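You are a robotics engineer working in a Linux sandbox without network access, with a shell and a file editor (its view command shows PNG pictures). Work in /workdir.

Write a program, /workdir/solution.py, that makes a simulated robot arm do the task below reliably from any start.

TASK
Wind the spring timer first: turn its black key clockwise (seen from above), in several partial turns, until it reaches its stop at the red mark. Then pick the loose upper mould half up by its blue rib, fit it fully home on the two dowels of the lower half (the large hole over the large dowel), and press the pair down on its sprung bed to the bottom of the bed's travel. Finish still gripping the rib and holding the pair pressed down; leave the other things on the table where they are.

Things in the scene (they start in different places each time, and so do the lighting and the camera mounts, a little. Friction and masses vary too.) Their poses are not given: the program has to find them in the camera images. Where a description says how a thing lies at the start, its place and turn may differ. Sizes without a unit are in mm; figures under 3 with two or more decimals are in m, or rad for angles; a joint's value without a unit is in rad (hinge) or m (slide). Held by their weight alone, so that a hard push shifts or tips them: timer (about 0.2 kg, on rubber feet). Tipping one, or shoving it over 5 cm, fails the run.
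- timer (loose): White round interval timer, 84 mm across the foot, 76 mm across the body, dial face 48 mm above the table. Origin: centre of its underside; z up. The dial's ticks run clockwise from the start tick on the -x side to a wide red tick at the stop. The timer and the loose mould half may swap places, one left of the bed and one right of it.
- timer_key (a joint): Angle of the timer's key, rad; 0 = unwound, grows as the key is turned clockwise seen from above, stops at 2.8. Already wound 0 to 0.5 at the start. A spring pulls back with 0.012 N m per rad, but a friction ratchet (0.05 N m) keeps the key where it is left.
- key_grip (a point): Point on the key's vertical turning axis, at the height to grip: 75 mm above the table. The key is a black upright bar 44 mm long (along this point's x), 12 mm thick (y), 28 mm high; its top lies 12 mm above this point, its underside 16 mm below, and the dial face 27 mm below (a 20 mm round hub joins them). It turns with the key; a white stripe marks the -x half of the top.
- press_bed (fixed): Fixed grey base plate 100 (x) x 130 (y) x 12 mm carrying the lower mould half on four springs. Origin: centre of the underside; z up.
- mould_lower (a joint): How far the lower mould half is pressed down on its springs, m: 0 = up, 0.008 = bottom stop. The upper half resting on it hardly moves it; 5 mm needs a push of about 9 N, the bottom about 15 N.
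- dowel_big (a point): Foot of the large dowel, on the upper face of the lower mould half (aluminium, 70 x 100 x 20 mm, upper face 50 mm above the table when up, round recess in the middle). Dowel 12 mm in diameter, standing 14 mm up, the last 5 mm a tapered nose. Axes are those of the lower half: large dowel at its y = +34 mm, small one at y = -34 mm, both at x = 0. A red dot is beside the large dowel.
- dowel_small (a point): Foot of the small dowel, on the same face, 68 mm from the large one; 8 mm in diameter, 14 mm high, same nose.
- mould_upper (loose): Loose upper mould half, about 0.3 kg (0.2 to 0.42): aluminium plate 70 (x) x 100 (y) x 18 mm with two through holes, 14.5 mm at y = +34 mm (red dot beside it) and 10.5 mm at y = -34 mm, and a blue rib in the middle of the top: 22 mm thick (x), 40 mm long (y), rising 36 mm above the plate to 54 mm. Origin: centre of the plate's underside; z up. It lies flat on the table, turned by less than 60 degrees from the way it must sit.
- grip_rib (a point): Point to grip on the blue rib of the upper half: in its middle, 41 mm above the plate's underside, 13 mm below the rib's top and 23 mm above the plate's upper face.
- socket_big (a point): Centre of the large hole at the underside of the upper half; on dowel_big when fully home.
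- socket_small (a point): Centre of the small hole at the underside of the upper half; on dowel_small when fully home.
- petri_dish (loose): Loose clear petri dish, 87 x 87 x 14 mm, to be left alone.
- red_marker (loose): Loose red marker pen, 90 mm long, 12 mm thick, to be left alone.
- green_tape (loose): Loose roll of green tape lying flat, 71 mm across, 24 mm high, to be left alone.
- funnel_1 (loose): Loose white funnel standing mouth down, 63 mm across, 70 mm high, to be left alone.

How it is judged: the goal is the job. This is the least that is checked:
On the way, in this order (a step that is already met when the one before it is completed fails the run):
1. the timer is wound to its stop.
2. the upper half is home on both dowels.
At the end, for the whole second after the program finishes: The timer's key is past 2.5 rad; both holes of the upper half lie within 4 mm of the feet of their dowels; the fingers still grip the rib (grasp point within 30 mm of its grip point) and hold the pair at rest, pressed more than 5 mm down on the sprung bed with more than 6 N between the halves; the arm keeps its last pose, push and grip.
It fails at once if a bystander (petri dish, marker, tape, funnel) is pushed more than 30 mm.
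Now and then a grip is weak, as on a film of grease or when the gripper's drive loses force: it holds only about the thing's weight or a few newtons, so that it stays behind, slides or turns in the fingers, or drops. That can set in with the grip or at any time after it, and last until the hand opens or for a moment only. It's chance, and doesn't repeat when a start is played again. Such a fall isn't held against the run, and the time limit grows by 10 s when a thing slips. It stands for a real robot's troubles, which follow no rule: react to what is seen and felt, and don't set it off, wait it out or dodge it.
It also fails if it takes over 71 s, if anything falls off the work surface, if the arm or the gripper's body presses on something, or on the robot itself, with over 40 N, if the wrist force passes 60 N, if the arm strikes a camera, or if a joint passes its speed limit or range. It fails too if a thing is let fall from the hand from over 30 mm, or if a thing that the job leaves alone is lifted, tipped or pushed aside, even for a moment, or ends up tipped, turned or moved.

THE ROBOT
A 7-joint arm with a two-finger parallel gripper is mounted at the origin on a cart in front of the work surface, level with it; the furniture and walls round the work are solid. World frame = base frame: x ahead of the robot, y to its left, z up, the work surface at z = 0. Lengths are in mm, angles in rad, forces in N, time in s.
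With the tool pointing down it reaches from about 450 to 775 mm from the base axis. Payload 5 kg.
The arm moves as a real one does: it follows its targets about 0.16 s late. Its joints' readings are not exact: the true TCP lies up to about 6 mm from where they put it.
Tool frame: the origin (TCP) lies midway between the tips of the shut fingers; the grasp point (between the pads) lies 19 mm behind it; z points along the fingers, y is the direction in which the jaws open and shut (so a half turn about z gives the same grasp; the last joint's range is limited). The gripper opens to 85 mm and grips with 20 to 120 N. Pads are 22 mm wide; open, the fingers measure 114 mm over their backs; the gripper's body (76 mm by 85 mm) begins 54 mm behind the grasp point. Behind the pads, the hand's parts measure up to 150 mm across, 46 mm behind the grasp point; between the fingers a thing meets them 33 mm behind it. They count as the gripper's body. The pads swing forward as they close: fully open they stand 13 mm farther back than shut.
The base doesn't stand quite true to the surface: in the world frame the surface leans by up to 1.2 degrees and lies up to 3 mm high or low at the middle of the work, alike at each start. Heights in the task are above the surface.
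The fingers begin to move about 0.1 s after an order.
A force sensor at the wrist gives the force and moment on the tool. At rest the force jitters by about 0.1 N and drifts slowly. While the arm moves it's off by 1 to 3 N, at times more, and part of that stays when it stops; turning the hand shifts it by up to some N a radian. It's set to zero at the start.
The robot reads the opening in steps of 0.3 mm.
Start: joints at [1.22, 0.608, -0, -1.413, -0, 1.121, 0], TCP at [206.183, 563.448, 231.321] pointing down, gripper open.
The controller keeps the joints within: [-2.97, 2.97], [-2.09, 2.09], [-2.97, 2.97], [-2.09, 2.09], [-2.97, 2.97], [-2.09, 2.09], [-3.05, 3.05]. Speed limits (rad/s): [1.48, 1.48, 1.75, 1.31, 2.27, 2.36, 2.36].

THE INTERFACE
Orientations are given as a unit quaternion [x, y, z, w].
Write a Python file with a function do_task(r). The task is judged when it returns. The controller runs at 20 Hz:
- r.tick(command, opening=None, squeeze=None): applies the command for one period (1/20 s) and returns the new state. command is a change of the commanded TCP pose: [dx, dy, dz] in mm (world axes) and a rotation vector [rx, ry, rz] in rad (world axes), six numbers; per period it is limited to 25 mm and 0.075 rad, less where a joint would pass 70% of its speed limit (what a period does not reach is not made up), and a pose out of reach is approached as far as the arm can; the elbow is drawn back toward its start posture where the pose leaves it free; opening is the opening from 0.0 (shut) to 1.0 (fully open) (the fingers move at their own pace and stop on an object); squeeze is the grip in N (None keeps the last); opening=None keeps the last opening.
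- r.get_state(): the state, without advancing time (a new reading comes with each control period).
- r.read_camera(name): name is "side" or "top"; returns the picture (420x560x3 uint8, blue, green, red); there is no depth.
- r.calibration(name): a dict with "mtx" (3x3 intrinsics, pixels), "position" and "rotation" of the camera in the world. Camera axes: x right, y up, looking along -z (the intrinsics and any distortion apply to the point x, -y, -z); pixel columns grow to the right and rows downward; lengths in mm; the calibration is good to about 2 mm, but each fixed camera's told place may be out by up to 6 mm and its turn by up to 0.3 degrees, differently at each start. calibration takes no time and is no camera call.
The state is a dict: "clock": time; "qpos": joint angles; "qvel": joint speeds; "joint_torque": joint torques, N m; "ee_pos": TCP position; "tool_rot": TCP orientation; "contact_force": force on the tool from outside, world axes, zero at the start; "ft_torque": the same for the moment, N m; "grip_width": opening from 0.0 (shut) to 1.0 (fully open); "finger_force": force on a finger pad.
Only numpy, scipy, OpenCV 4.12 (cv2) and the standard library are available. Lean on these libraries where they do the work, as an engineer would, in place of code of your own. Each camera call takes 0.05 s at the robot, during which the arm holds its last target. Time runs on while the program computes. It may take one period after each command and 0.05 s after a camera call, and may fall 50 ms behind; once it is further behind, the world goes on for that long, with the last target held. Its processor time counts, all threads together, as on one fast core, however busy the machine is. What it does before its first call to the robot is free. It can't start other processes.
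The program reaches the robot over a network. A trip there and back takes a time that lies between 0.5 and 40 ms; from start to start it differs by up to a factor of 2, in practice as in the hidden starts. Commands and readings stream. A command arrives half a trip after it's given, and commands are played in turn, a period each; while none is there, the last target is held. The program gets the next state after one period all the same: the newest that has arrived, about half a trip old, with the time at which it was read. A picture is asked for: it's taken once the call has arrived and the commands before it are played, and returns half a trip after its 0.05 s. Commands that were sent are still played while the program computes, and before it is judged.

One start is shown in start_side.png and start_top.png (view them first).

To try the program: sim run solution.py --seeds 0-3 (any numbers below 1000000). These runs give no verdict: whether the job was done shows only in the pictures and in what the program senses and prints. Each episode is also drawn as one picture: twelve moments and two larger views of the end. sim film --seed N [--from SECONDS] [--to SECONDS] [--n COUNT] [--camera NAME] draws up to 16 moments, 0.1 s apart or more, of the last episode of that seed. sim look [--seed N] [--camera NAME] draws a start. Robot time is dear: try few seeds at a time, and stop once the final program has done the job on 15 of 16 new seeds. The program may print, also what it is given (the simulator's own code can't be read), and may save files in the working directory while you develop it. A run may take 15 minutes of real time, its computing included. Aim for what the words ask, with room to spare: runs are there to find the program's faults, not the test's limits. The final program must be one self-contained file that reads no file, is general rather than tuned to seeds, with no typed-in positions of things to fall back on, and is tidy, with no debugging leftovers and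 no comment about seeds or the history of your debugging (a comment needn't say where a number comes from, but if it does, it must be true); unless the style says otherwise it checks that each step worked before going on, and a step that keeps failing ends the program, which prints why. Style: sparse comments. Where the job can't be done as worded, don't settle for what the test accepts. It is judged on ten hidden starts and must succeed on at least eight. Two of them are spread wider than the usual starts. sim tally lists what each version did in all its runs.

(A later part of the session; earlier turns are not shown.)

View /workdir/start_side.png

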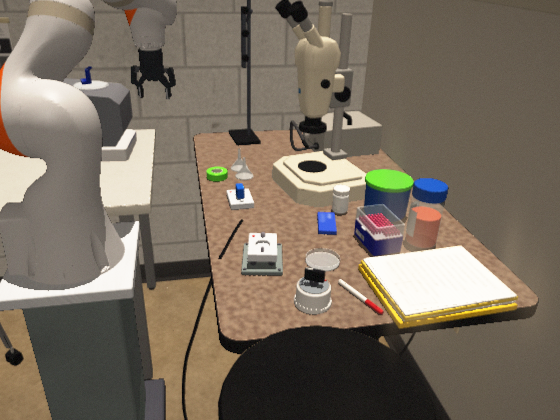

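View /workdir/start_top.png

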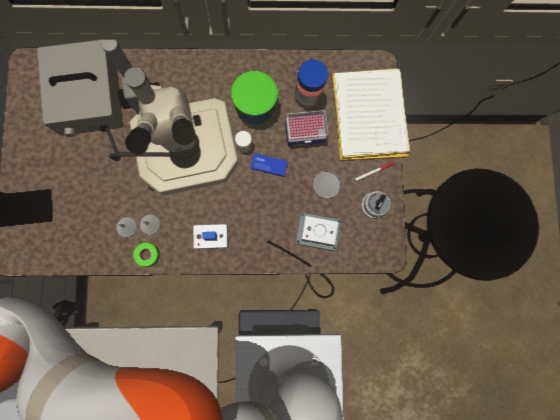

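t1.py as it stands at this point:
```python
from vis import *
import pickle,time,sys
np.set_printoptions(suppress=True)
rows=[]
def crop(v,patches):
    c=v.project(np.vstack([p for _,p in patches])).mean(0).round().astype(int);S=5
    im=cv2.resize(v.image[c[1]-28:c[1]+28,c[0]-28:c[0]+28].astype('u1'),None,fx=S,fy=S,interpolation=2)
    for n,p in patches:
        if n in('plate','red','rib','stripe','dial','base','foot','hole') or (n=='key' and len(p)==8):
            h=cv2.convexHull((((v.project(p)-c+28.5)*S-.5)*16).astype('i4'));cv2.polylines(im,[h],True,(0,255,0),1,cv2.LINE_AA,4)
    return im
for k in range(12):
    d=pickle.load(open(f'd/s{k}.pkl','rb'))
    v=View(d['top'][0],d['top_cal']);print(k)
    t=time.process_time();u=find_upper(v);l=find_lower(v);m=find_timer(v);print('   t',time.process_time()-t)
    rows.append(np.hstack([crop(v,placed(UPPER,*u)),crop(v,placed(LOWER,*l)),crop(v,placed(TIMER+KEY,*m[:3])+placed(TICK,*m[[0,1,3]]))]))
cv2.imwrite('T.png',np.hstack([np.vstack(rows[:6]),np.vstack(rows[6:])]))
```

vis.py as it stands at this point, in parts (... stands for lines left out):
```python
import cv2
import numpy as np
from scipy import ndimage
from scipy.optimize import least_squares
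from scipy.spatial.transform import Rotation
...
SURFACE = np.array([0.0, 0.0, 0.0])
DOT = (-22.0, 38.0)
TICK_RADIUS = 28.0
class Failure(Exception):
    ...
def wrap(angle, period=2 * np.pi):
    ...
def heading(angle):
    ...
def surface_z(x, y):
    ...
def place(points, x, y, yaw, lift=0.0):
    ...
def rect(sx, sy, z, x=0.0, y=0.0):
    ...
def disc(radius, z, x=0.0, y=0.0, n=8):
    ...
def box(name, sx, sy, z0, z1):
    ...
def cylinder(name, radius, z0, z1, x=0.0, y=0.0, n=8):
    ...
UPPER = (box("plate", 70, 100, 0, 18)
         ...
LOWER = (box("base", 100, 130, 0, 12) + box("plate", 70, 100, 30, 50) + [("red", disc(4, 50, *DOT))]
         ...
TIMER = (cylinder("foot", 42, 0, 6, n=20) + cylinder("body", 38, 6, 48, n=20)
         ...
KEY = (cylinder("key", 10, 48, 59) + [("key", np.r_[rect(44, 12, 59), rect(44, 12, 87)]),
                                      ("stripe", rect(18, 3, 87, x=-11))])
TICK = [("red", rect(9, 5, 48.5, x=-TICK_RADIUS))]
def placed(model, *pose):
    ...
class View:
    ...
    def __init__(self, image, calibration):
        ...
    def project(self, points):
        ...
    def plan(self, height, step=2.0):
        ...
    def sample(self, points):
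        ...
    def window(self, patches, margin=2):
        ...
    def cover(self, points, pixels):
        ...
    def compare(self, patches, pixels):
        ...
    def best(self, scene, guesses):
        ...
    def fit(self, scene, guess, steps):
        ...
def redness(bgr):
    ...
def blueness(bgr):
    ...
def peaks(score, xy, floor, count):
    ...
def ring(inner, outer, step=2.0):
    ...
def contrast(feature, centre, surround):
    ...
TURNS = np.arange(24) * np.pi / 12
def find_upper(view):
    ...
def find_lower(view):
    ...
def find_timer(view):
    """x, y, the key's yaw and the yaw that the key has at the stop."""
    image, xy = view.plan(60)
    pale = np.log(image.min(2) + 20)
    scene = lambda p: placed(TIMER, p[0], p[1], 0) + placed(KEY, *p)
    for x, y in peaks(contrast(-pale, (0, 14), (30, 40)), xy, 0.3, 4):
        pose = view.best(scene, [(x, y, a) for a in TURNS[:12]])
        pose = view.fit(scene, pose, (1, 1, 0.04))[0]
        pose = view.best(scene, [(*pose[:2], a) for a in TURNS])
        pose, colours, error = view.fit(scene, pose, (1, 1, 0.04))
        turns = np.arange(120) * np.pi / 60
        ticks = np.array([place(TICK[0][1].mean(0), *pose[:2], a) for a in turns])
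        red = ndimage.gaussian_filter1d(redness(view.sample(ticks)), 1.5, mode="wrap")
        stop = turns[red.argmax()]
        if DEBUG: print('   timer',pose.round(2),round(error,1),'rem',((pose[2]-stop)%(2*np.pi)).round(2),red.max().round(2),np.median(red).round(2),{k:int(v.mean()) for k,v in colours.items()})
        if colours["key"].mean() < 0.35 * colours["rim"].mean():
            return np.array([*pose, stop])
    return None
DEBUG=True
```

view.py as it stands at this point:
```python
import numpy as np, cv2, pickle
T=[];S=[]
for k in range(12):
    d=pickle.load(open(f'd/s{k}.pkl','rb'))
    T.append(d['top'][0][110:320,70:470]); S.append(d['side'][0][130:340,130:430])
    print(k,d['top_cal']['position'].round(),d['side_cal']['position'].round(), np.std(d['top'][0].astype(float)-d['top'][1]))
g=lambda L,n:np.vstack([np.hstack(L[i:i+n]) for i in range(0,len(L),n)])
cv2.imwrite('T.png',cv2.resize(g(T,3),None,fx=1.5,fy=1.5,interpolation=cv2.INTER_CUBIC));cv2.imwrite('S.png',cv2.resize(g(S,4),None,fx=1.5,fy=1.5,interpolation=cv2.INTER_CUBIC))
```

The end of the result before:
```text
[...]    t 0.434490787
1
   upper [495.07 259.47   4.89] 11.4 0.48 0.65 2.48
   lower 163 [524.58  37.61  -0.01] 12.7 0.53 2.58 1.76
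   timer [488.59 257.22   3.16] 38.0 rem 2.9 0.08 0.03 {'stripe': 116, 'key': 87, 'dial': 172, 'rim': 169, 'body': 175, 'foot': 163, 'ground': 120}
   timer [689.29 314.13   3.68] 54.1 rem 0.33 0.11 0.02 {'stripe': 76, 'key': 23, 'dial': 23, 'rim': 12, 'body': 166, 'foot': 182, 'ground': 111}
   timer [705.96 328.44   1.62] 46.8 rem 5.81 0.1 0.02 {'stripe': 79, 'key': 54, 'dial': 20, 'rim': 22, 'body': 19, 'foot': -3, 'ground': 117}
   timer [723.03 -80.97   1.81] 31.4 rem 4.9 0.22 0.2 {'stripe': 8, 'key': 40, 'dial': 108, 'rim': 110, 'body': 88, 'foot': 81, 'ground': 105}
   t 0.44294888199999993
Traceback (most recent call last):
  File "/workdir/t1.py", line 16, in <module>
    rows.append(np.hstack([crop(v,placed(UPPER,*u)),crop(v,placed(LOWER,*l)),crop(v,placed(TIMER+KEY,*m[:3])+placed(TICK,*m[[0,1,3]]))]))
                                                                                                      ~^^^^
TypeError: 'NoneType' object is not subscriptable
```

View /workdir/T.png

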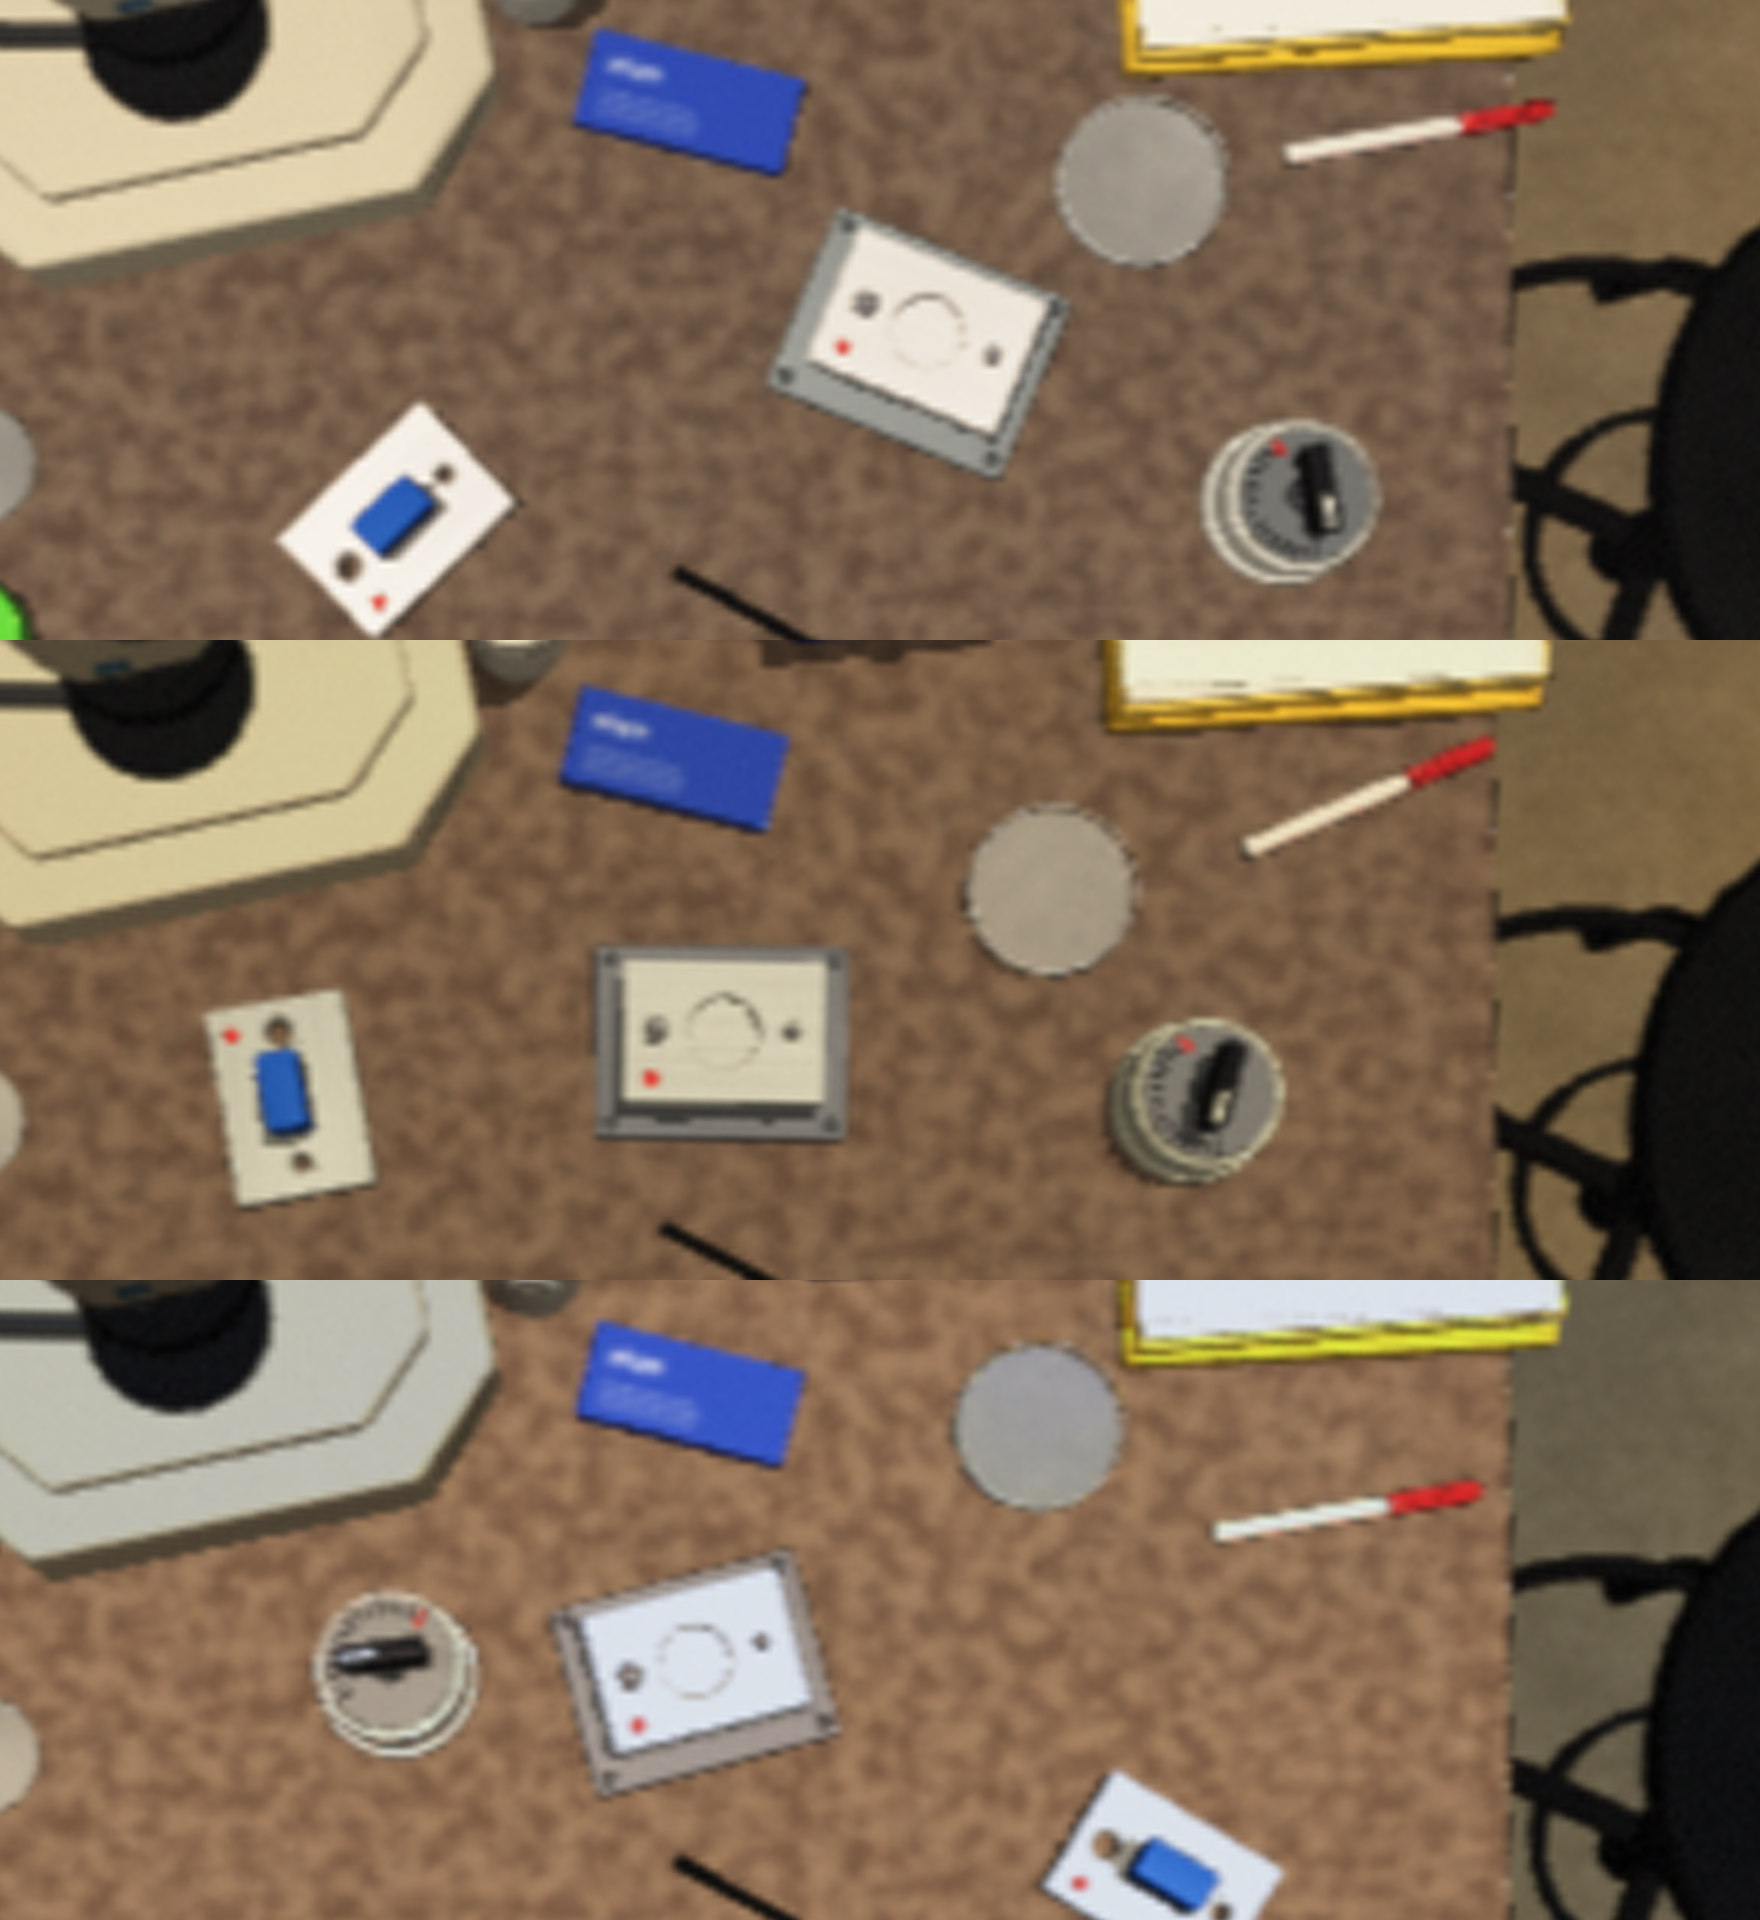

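```bash
cd /workdir; python3 - <<'E'
s=open('vis.py').read()
s=s.replace('''    image, xy = view.plan(60)
    pale = np.log(image.min(2) + 20)
''','''    image, xy = view.plan(48)
    pale = np.log(image[..., 0] + 20)
    dark = ndimage.minimum_filter(cv2.blur(image.max(2), (3, 3)), 9)
    key = cv2.filter2D(pale, -1, ring(33, 39)) - np.log(dark + 20)
    score = np.minimum(contrast(pale, (33, 39), (48, 56)), 0.5 * key)
''').replace("peaks(contrast(-pale, (0, 14), (30, 40)), xy, 0.3, 4):","peaks(score, xy, 0.1, 5):\n        print('    cand',x,y,score[(xy==(x,y)).all(2)])")
s=s.replace('if colours["key"].mean() < 0.35 * colours["rim"].mean():','if False:')
open('vis.py','w').write(s)
E
cat > t2.py <<'E'
from vis import *
import pickle,time,sys
np.set_printoptions(suppress=True)
for k in range(12):
    d=pickle.load(open(f'd/s{k}.pkl','rb'))
    v=View(d['top'][0],d['top_cal']);print(k);find_timer(v)
E
OMP_NUM_THREADS=1 python3 t2.py | paste - - | cut -c1-230 >/dev/null;  OMP_NUM_THREADS=1 python3 t2.py | sed "s/'//g"
```

```text
0
    cand 472.0 -250.0 [0.4507947]
   timer [ 472.64 -252.67    0.17] 13.4 rem 2.79 0.43 0.01 {stripe: 185, key: 37, dial: 105, rim: 159, body: 139, foot: 176, ground: 93}
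    cand 694.0 402.0 [0.40768623]
   timer [694.97 406.46   1.54] 58.4 rem 3.74 0.07 0.07 {stripe: -4, key: 104, dial: 192, rim: 169, body: 194, foot: 187, ground: 132}
    cand 468.0 196.0 [0.35335112]
   timer [466.79 196.4    2.32] 55.7 rem 0.07 0.08 0.02 {stripe: 198, key: 102, dial: 204, rim: 238, body: 136, foot: 182, ground: 141}
    cand 416.0 -362.0 [0.2372905]
   timer [ 415.88 -361.51    0.54] 23.3 rem 3.21 0.19 0.15 {stripe: -13, key: 68, dial: 92, rim: 91, body: 96, foot: 97, ground: 75}
    cand 346.0 -394.0 [0.21994495]
   timer [ 345.37 -399.21    2.7 ] 32.2 rem 1.7 0.15 0.14 {stripe: 98, key: 97, dial: 58, rim: 87, body: 83, foot: 85, ground: 67}
1
    cand 494.0 -204.0 [0.42736673]
   timer [ 493.97 -203.96    5.98] 16.1 rem 2.42 0.37 0.04 {stripe: 147, key: 30, dial: 106, rim: 150, body: 84, foot: 93, ground: 91}
    cand 684.0 412.0 [0.34747028]
   timer [684.83 416.68   4.72] 53.0 rem 5.45 0.08 0.07 {stripe: 8, key: 97, dial: 178, rim: 162, body: 175, foot: 178, ground: 121}
    cand 332.0 -288.0 [0.22762299]
   timer [ 328.6  -286.01    1.09] 25.0 rem 3.87 0.21 0.16 {stripe: -30, key: 69, dial: 93, rim: 88, body: 93, foot: 96, ground: 75}
    cand 366.0 -448.0 [0.22696757]
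   timer [ 338.71 -431.72    4.83] 28.5 rem 3.26 0.15 0.15 {stripe: 89, key: 92, dial: 92, rim: 74, body: 68, foot: 37, ground: 45}
    cand 342.0 -388.0 [0.22687817]
   timer [ 342.81 -394.71    5.84] 31.9 rem 0.08 0.15 0.15 {stripe: 90, key: 95, dial: 56, rim: 83, body: 81, foot: 85, ground: 64}
2
    cand 696.0 410.0 [0.45783615]
   timer [696.34 410.84   1.56] 59.9 rem 5.96 0.04 0.02 {stripe: -4, key: 109, dial: 199, rim: 191, body: 199, foot: 195, ground: 140}
    cand 532.0 -198.0 [0.4453702]
   timer [ 531.3  -199.26    5.44] 23.7 rem 2.46 0.36 0.05 {stripe: 199, key: 32, dial: 105, rim: 156, body: 140, foot: 188, ground: 87}
    cand 516.0 170.0 [0.37470484]
   timer [516.42 171.41   4.73] 54.6 rem 3.05 0.14 0.02 {stripe: 146, key: 86, dial: 187, rim: 215, body: 130, foot: 164, ground: 131}
    cand 416.0 -368.0 [0.25633836]
   timer [ 416.98 -365.91    0.5 ] 24.5 rem 2.85 0.2 0.13 {stripe: -22, key: 78, dial: 95, rim: 94, body: 97, foot: 100, ground: 80}
    cand 346.0 -396.0 [0.24574852]
   timer [ 359.   -386.34    5.76] 30.1 rem 2.52 0.14 0.13 {stripe: 7, key: 32, dial: 97, rim: 80, body: 92, foot: 87, ground: 81}
3
    cand 408.0 -262.0 [0.42785168]
   timer [ 409.53 -263.08    5.38] 13.9 rem 2.5 0.35 0.05 {stripe: 200, key: 41, dial: 144, rim: 159, body: 114, foot: 152, ground: 95}
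    cand 688.0 402.0 [0.3652959]
   timer [688.59 404.59   1.54] 55.3 rem 6.25 0.08 0.07 {stripe: 9, key: 104, dial: 186, rim: 168, body: 186, foot: 186, ground: 130}
    cand 416.0 -374.0 [0.24420416]
   timer [ 415.24 -373.95    0.55] 24.0 rem 2.34 0.19 0.15 {stripe: -17, key: 72, dial: 91, rim: 87, body: 99, foot: 101, ground: 77}
    cand 436.0 226.0 [0.23846197]
   timer [442.64 228.95   0.05] 51.2 rem 6.18 0.14 0.02 {stripe: 134, key: 116, dial: 204, rim: 207, body: 159, foot: 192, ground: 143}
    cand 346.0 -406.0 [0.22980452]
   timer [ 345.7  -411.84    5.83] 31.4 rem 3.89 0.15 0.15 {stripe: 91, key: 95, dial: 57, rim: 86, body: 81, foot: 86, ground: 66}
4
    cand 528.0 204.0 [0.45571184]
   timer [528.41 205.88   4.83] 13.6 rem 2.27 0.29 0.06 {stripe: 205, key: 42, dial: 144, rim: 176, body: 114, foot: 177, ground: 110}
    cand 690.0 404.0 [0.44425058]
   timer [690.07 405.61   4.72] 52.1 rem 3.1 0.01 0.0 {stripe: 13, key: 93, dial: 176, rim: 166, body: 177, foot: 169, ground: 125}
    cand 426.0 -174.0 [0.35366368]
   timer [ 423.97 -175.26    1.05] 46.3 rem 3.2 0.18 -0.06 {stripe: 150, key: 101, dial: 199, rim: 212, body: 166, foot: 139, ground: 140}
    cand 408.0 -366.0 [0.32975042]
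   timer [ 409.46 -363.6     0.49] 27.7 rem 1.69 0.22 0.08 {stripe: -18, key: 67, dial: 96, rim: 90, body: 116, foot: 118, ground: 84}
    cand 326.0 -298.0 [0.26202488]
   timer [ 303.74 -323.71    1.01] 29.4 rem 4.0 0.12 0.07 {stripe: -9, key: 30, dial: 63, rim: 73, body: 78, foot: 80, ground: 98}
5
    cand 682.0 406.0 [0.4106078]
   timer [683.13 409.16   4.7 ] 54.9 rem 3.07 0.01 0.0 {stripe: 11, key: 106, dial: 183, rim: 170, body: 182, foot: 187, ground: 121}
    cand 484.0 -132.0 [0.4070096]
   timer [ 483.33 -132.78    5.58] 14.0 rem 2.44 0.32 0.04 {stripe: 194, key: 46, dial: 139, rim: 185, body: 123, foot: 168, ground: 117}
    cand 414.0 -360.0 [0.32959342]
   timer [ 414.54 -357.99    0.4 ] 29.8 rem 3.12 0.2 0.08 {stripe: -17, key: 71, dial: 102, rim: 95, body: 117, foot: 125, ground: 88}
    cand 362.0 -452.0 [0.25822687]
   timer [ 335.44 -435.13    4.72] 28.2 rem 3.25 0.08 0.07 {stripe: 91, key: 93, dial: 93, rim: 78, body: 64, foot: 38, ground: 47}
    cand 330.0 -292.0 [0.25587177]
   timer [ 318.28 -301.29    1.11] 33.7 rem 4.62 0.19 0.08 {stripe: -16, key: 54, dial: 100, rim: 71, body: 103, foot: 94, ground: 94}
6
    cand 540.0 -264.0 [0.46159792]
   timer [ 537.05 -264.61    3.75] 41.5 rem 6.05 0.08 -0.04 {stripe: 159, key: 94, dial: 171, rim: 189, body: 119, foot: 132, ground: 124}
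    cand 506.0 228.0 [0.42732954]
   timer [506.43 228.29   5.3 ] 12.6 rem 2.26 0.3 0.02 {stripe: 178, key: 39, dial: 123, rim: 154, body: 90, foot: 128, ground: 94}
    cand 690.0 412.0 [0.3944366]
   timer [690.16 412.67   1.57] 39.7 rem 2.04 0.03 0.02 {stripe: 17, key: 85, dial: 154, rim: 147, body: 152, foot: 156, ground: 114}
    cand 420.0 -374.0 [0.2140621]
   timer [ 421.17 -370.07    0.44] 19.7 rem 1.12 0.18 0.1 {stripe: -7, key: 62, dial: 81, rim: 77, body: 96, foot: 99, ground: 75}
    cand 344.0 -406.0 [0.186831]
   timer [ 344.44 -413.29    5.85] 22.6 rem 4.33 0.1 0.09 {stripe: 74, key: 78, dial: 50, rim: 70, body: 67, foot: 75, ground: 58}
7
    cand 518.0 -248.0 [0.47964954]
   timer [ 518.11 -249.13    0.21] 14.1 rem 2.62 0.42 -0.0 {stripe: 166, key: 28, dial: 100, rim: 165, body: 92, foot: 131, ground: 90}
    cand 690.0 402.0 [0.41679978]
   timer [689.39 407.41   1.53] 51.6 rem 3.21 0.03 0.02 {stripe: -6, key: 84, dial: 162, rim: 141, body: 163, foot: 158, ground: 104}
    cand 418.0 -362.0 [0.2984259]
   timer [ 419.32 -360.6     0.52] 22.7 rem 3.19 0.19 0.1 {stripe: -18, key: 58, dial: 83, rim: 79, body: 93, foot: 95, ground: 69}
    cand 342.0 -294.0 [0.23953676]
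   timer [ 333.07 -294.57    1.1 ] 26.4 rem 4.03 0.19 0.09 {stripe: -26, key: 56, dial: 87, rim: 70, body: 86, foot: 81, ground: 68}
    cand 376.0 -454.0 [0.22623634]
   timer [ 347.82 -438.84    4.55] 25.1 rem 2.46 0.09 0.09 {stripe: 76, key: 80, dial: 80, rim: 63, body: 63, foot: 30, ground: 41}
8
    cand 690.0 402.0 [0.44870448]
   timer [691.59 403.78   4.72] 53.4 rem 0.0 0.0 -0.01 {stripe: 17, key: 99, dial: 185, rim: 175, body: 187, foot: 172, ground: 134}
    cand 446.0 140.0 [0.42692423]
   timer [447.86 140.75   5.77] 14.7 rem 2.68 0.24 0.06 {stripe: 195, key: 44, dial: 169, rim: 174, body: 123, foot: 163, ground: 113}
    cand 404.0 -214.0 [0.3402996]
   timer [ 400.45 -219.93    0.84] 48.8 rem 2.88 0.06 -0.05 {stripe: 143, key: 96, dial: 211, rim: 213, body: 173, foot: 180, ground: 154}
    cand 410.0 -366.0 [0.31888366]
   timer [ 409.25 -365.1     0.47] 29.1 rem 3.09 0.23 0.07 {stripe: -16, key: 68, dial: 102, rim: 93, body: 118, foot: 120, ground: 86}
    cand 326.0 -300.0 [0.25081968]
   timer [ 304.56 -322.09    4.1 ] 30.2 rem 0.96 0.14 0.06 {stripe: 4, key: 32, dial: 67, rim: 79, body: 84, foot: 81, ground: 103}
9
    cand 536.0 -140.0 [0.5125754]
   timer [ 535.72 -136.08    0.7 ] 54.1 rem 0.02 0.16 -0.02 {stripe: 183, key: 94, dial: 190, rim: 223, body: 122, foot: 153, ground: 142}
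    cand 704.0 414.0 [0.46631193]
   timer [701.87 412.68   1.56] 51.8 rem 3.71 0.03 0.01 {stripe: 69, key: 97, dial: 182, rim: 174, body: 180, foot: 177, ground: 132}
    cand 440.0 296.0 [0.4432063]
   timer [440.38 296.58   0.07] 17.6 rem 2.37 0.27 0.05 {stripe: 200, key: 41, dial: 151, rim: 163, body: 90, foot: 127, ground: 99}
    cand 416.0 -366.0 [0.2855109]
   timer [ 415.16 -364.82    0.47] 25.6 rem 2.46 0.2 0.09 {stripe: -19, key: 70, dial: 92, rim: 88, body: 104, foot: 108, ground: 78}
    cand 330.0 -296.0 [0.2570138]
   timer [ 325.53 -303.61    4.12] 29.1 rem 0.2 0.19 0.09 {stripe: -3, key: 43, dial: 94, rim: 82, body: 94, foot: 99, ground: 74}
10
    cand 410.0 -252.0 [0.47028208]
   timer [ 410.55 -252.81    0.02] 16.5 rem 2.53 0.39 0.08 {stripe: 235, key: 38, dial: 131, rim: 175, body: 118, foot: 128, ground: 102}
    cand 690.0 406.0 [0.28887153]
   timer [689.71 408.01   4.71] 51.1 rem 6.23 0.1 0.09 {stripe: 25, key: 116, dial: 190, rim: 178, body: 191, foot: 180, ground: 138}
    cand 342.0 -396.0 [0.2157855]
   timer [ 341.22 -401.41    5.84] 32.7 rem 5.0 0.17 0.16 {stripe: 98, key: 104, dial: 64, rim: 93, body: 89, foot: 94, ground: 72}
    cand 366.0 -456.0 [0.21119618]
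   timer [ 338.95 -439.1     4.72] 29.1 rem 4.4 0.17 0.17 {stripe: 96, key: 101, dial: 101, rim: 86, body: 76, foot: 47, ground: 50}
    cand 416.0 -362.0 [0.20830846]
   timer [ 414.32 -361.42    0.5 ] 25.3 rem 3.07 0.21 0.17 {stripe: -17, key: 80, dial: 98, rim: 95, body: 106, foot: 108, ground: 83}
11
    cand 510.0 202.0 [0.5050168]
   timer [511.91 203.37   5.41] 19.0 rem 2.63 0.31 0.02 {stripe: 190, key: 30, dial: 83, rim: 155, body: 80, foot: 117, ground: 80}
    cand 686.0 410.0 [0.46472335]
   timer [682.9  410.98   1.53] 53.0 rem 6.19 0.06 0.05 {stripe: 1, key: 103, dial: 188, rim: 182, body: 187, foot: 188, ground: 143}
    cand 490.0 -242.0 [0.35291338]
   timer [ 494.98 -236.48    3.64] 46.3 rem 3.01 0.08 0.04 {stripe: 124, key: 84, dial: 178, rim: 180, body: 112, foot: 122, ground: 126}
    cand 334.0 -394.0 [0.2506914]
   timer [ 343.41 -382.73    5.75] 29.6 rem 1.77 0.15 0.14 {stripe: 3, key: 32, dial: 93, rim: 79, body: 86, foot: 80, ground: 75}
    cand 322.0 -298.0 [0.23702526]
   timer [ 316.2  -302.89    0.88] 27.1 rem 3.03 0.2 0.13 {stripe: -5, key: 49, dial: 95, rim: 79, body: 95, foot: 94, ground: 71}
```

```bash
cd /workdir; python3 - <<'E'
s=open('vis.py').read()
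s=s.replace("\n        print('    cand',x,y,score[(xy==(x,y)).all(2)])","").replace("peaks(score, xy, 0.1, 5)","peaks(score, xy, 0.1, 7)")
s=s.replace('if False:','key, stripe, rim, ground = (colours[n].mean() for n in ("key", "stripe", "rim", "ground"))\n        if key < 0.4 * rim and stripe > 2 * key and rim > 1.2 * ground and error < 0.22 * rim:')
s=s.replace("DEBUG=True","DEBUG=False")
open('vis.py','w').write(s)
E
cat >> t1.py <<'E'
A=[];rows=[]
for k in range(12):
    d=pickle.load(open(f'd/s{k}.pkl','rb'))
    v=View(d['top'][0],d['top_cal']);s=View(d['side'][0],d['side_cal']);row=[]
    for n,M,p in(('u',UPPER,find_upper(v)),('l',LOWER,find_lower(v)),('t',TIMER+KEY,find_timer(v)[:3])):
        sc=lambda q:placed(M,*q)
        q=s.best(sc,[p+[i,j,0] for i in(-10,0,10) for j in(-20,-10,0,10,20)])
        q,c,e=s.fit(sc,q,(1,1,.02));q,c,e=s.fit(sc,q,(1,1,.02))
        P=np.array([*p[:2],30]);Q=np.array([*q[:2],30]);a=P-v.position;b=Q-s.position
        t=np.linalg.lstsq(np.c_[a,-b],Q-P,rcond=None)[0];X=P+t[0]*a
        print(k,n,p.round(2),(q-p).round(3),round(e),'z',(X[2]-30).round(1));A.append([1,X[0]-550,X[1],X[2]-30]);row.append(crop(s,sc(q)))
    rows.append(np.hstack(row))
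A=np.array(A);print(np.linalg.lstsq(A[:,:3],A[:,3],rcond=None)[:2])
cv2.imwrite('S.png',np.hstack([np.vstack(rows[:6]),np.vstack(rows[6:])]))
E
OMP_NUM_THREADS=1 python3 t1.py
```

View /workdir/T.png

View /workdir/S.png

```text
0
   t 0.23454713700000002
1
   t 0.22684749999999998
2
   t 0.26824660199999995
3
   t 0.22619183899999995
4
   t 0.20709438800000002
5
   t 0.249715994
6
   t 0.282100985
7
   t 0.22059232000000017
8
   t 0.270377055
9
   t 0.34735353300000016
10
   t 0.20813576099999986
11
   t 0.2118938039999998
0 u [462.75 204.55   0.77] [-6.196  0.389  0.   ] 15 z 0.4
0 l [554.74 -63.16   5.9 ] [-5.596  1.773 -0.001] 30 z 1.4
0 t [ 472.64 -252.67    0.17] [-4.069  4.613  0.096] 24 z 3.0
1 u [495.07 259.47   4.89] [  7.005 -14.08   -0.008] 18 z -7.9
1 l [524.58  37.61  -0.01] [  7.177 -10.331  -0.002] 22 z -6.5
1 t [ 493.97 -203.96    5.98] [ 7.845 -9.281  0.027] 24 z -6.4
2 u [520.13 180.86   3.25] [-3.169 10.136 -0.041] 37 z 5.8
2 l [505.93   6.8    0.01] [-2.078  9.5    0.004] 39 z 5.7
2 t [ 531.3  -199.26    5.44] [-1.188 13.281 -0.069] 31 z 8.7
3 u [448.06 231.89   1.71] [ 3.049 -6.037 -0.009] 14 z -3.2
3 l [537.42  25.02  -0.05] [ 1.662 -0.992 -0.005] 26 z -0.7
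3 t [ 409.53 -263.08    5.38] [ 2.242  5.071 -0.096] 27 z 3.4
4 u [ 422.99 -188.16    5.75] [-0.164  9.944  0.012] 19 z 6.2
4 l [530.13  51.87   0.26] [-0.729 10.234  0.01 ] 28 z 5.9
4 t [528.41 205.88   4.83] [-1.657  5.2   -0.015] 40 z 2.9
5 u [376.3  239.24   0.02] [ 1.496 -1.282 -0.   ] 21 z -0.7
5 l [492.02   8.17   6.07] [ 4.236 -1.05   0.007] 35 z -0.8
5 t [ 483.33 -132.78    5.58] [ 4.637 -1.788 -0.124] 27 z -1.2
6 u [ 537.59 -277.29    2.39] [ 3.727 14.636  0.012] 17 z 9.7
6 l [ 450.27 -131.22    6.04] [ 3.834 13.869 -0.01 ] 23 z 8.6
6 t [506.43 228.29   5.3 ] [ 6.974 16.726 -0.024] 28 z 8.6
7 u [473.21 178.68   2.94] [-6.032  4.411 -0.001] 17 z 2.5
7 l [538.88  28.08   0.1 ] [-5.985  5.712 -0.002] 30 z 3.5
7 t [ 518.11 -249.13    0.21] [-5.918  4.52   0.19 ] 31 z 3.1
8 u [ 402.04 -227.64    5.77] [2.965 1.712 0.005] 17 z 1.1
8 l [528.3  -24.71   6.09] [ 2.151 -3.534  0.001] 21 z -2.3
8 t [447.86 140.75   5.77] [ 2.367 -9.899  0.371] 23 z -5.7
9 u [ 546.61 -137.63    2.27] [-11.659   5.093   0.006] 18 z 4.1
9 l [554.26  36.48   0.21] [-13.365   3.973   0.002] 23 z 3.6
9 t [440.38 296.58   0.07] [-14.521  -1.455   0.216] 30 z 0.0
10 u [415.22 329.43   0.18] [-1.998 14.007 -0.   ] 19 z 7.0
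10 l [526.18  18.7    5.81] [-0.304 14.415 -0.004] 15 z 8.3
10 t [ 410.55 -252.81    0.02] [ 0.687 13.331 -0.069] 17 z 8.7
11 u [ 502.04 -243.21    5.39] [11.047 13.577 -0.004] 20 z 8.2
11 l [498.6  -63.83   6.03] [ 9.211 13.504 -0.001] 22 z 7.5
11 t [511.91 203.37   5.41] [ 9.905 15.835 -0.043] 17 z 7.6
(array([ 3.17392707,  0.0062831 , -0.00660388]), array([780.19269086]))
```

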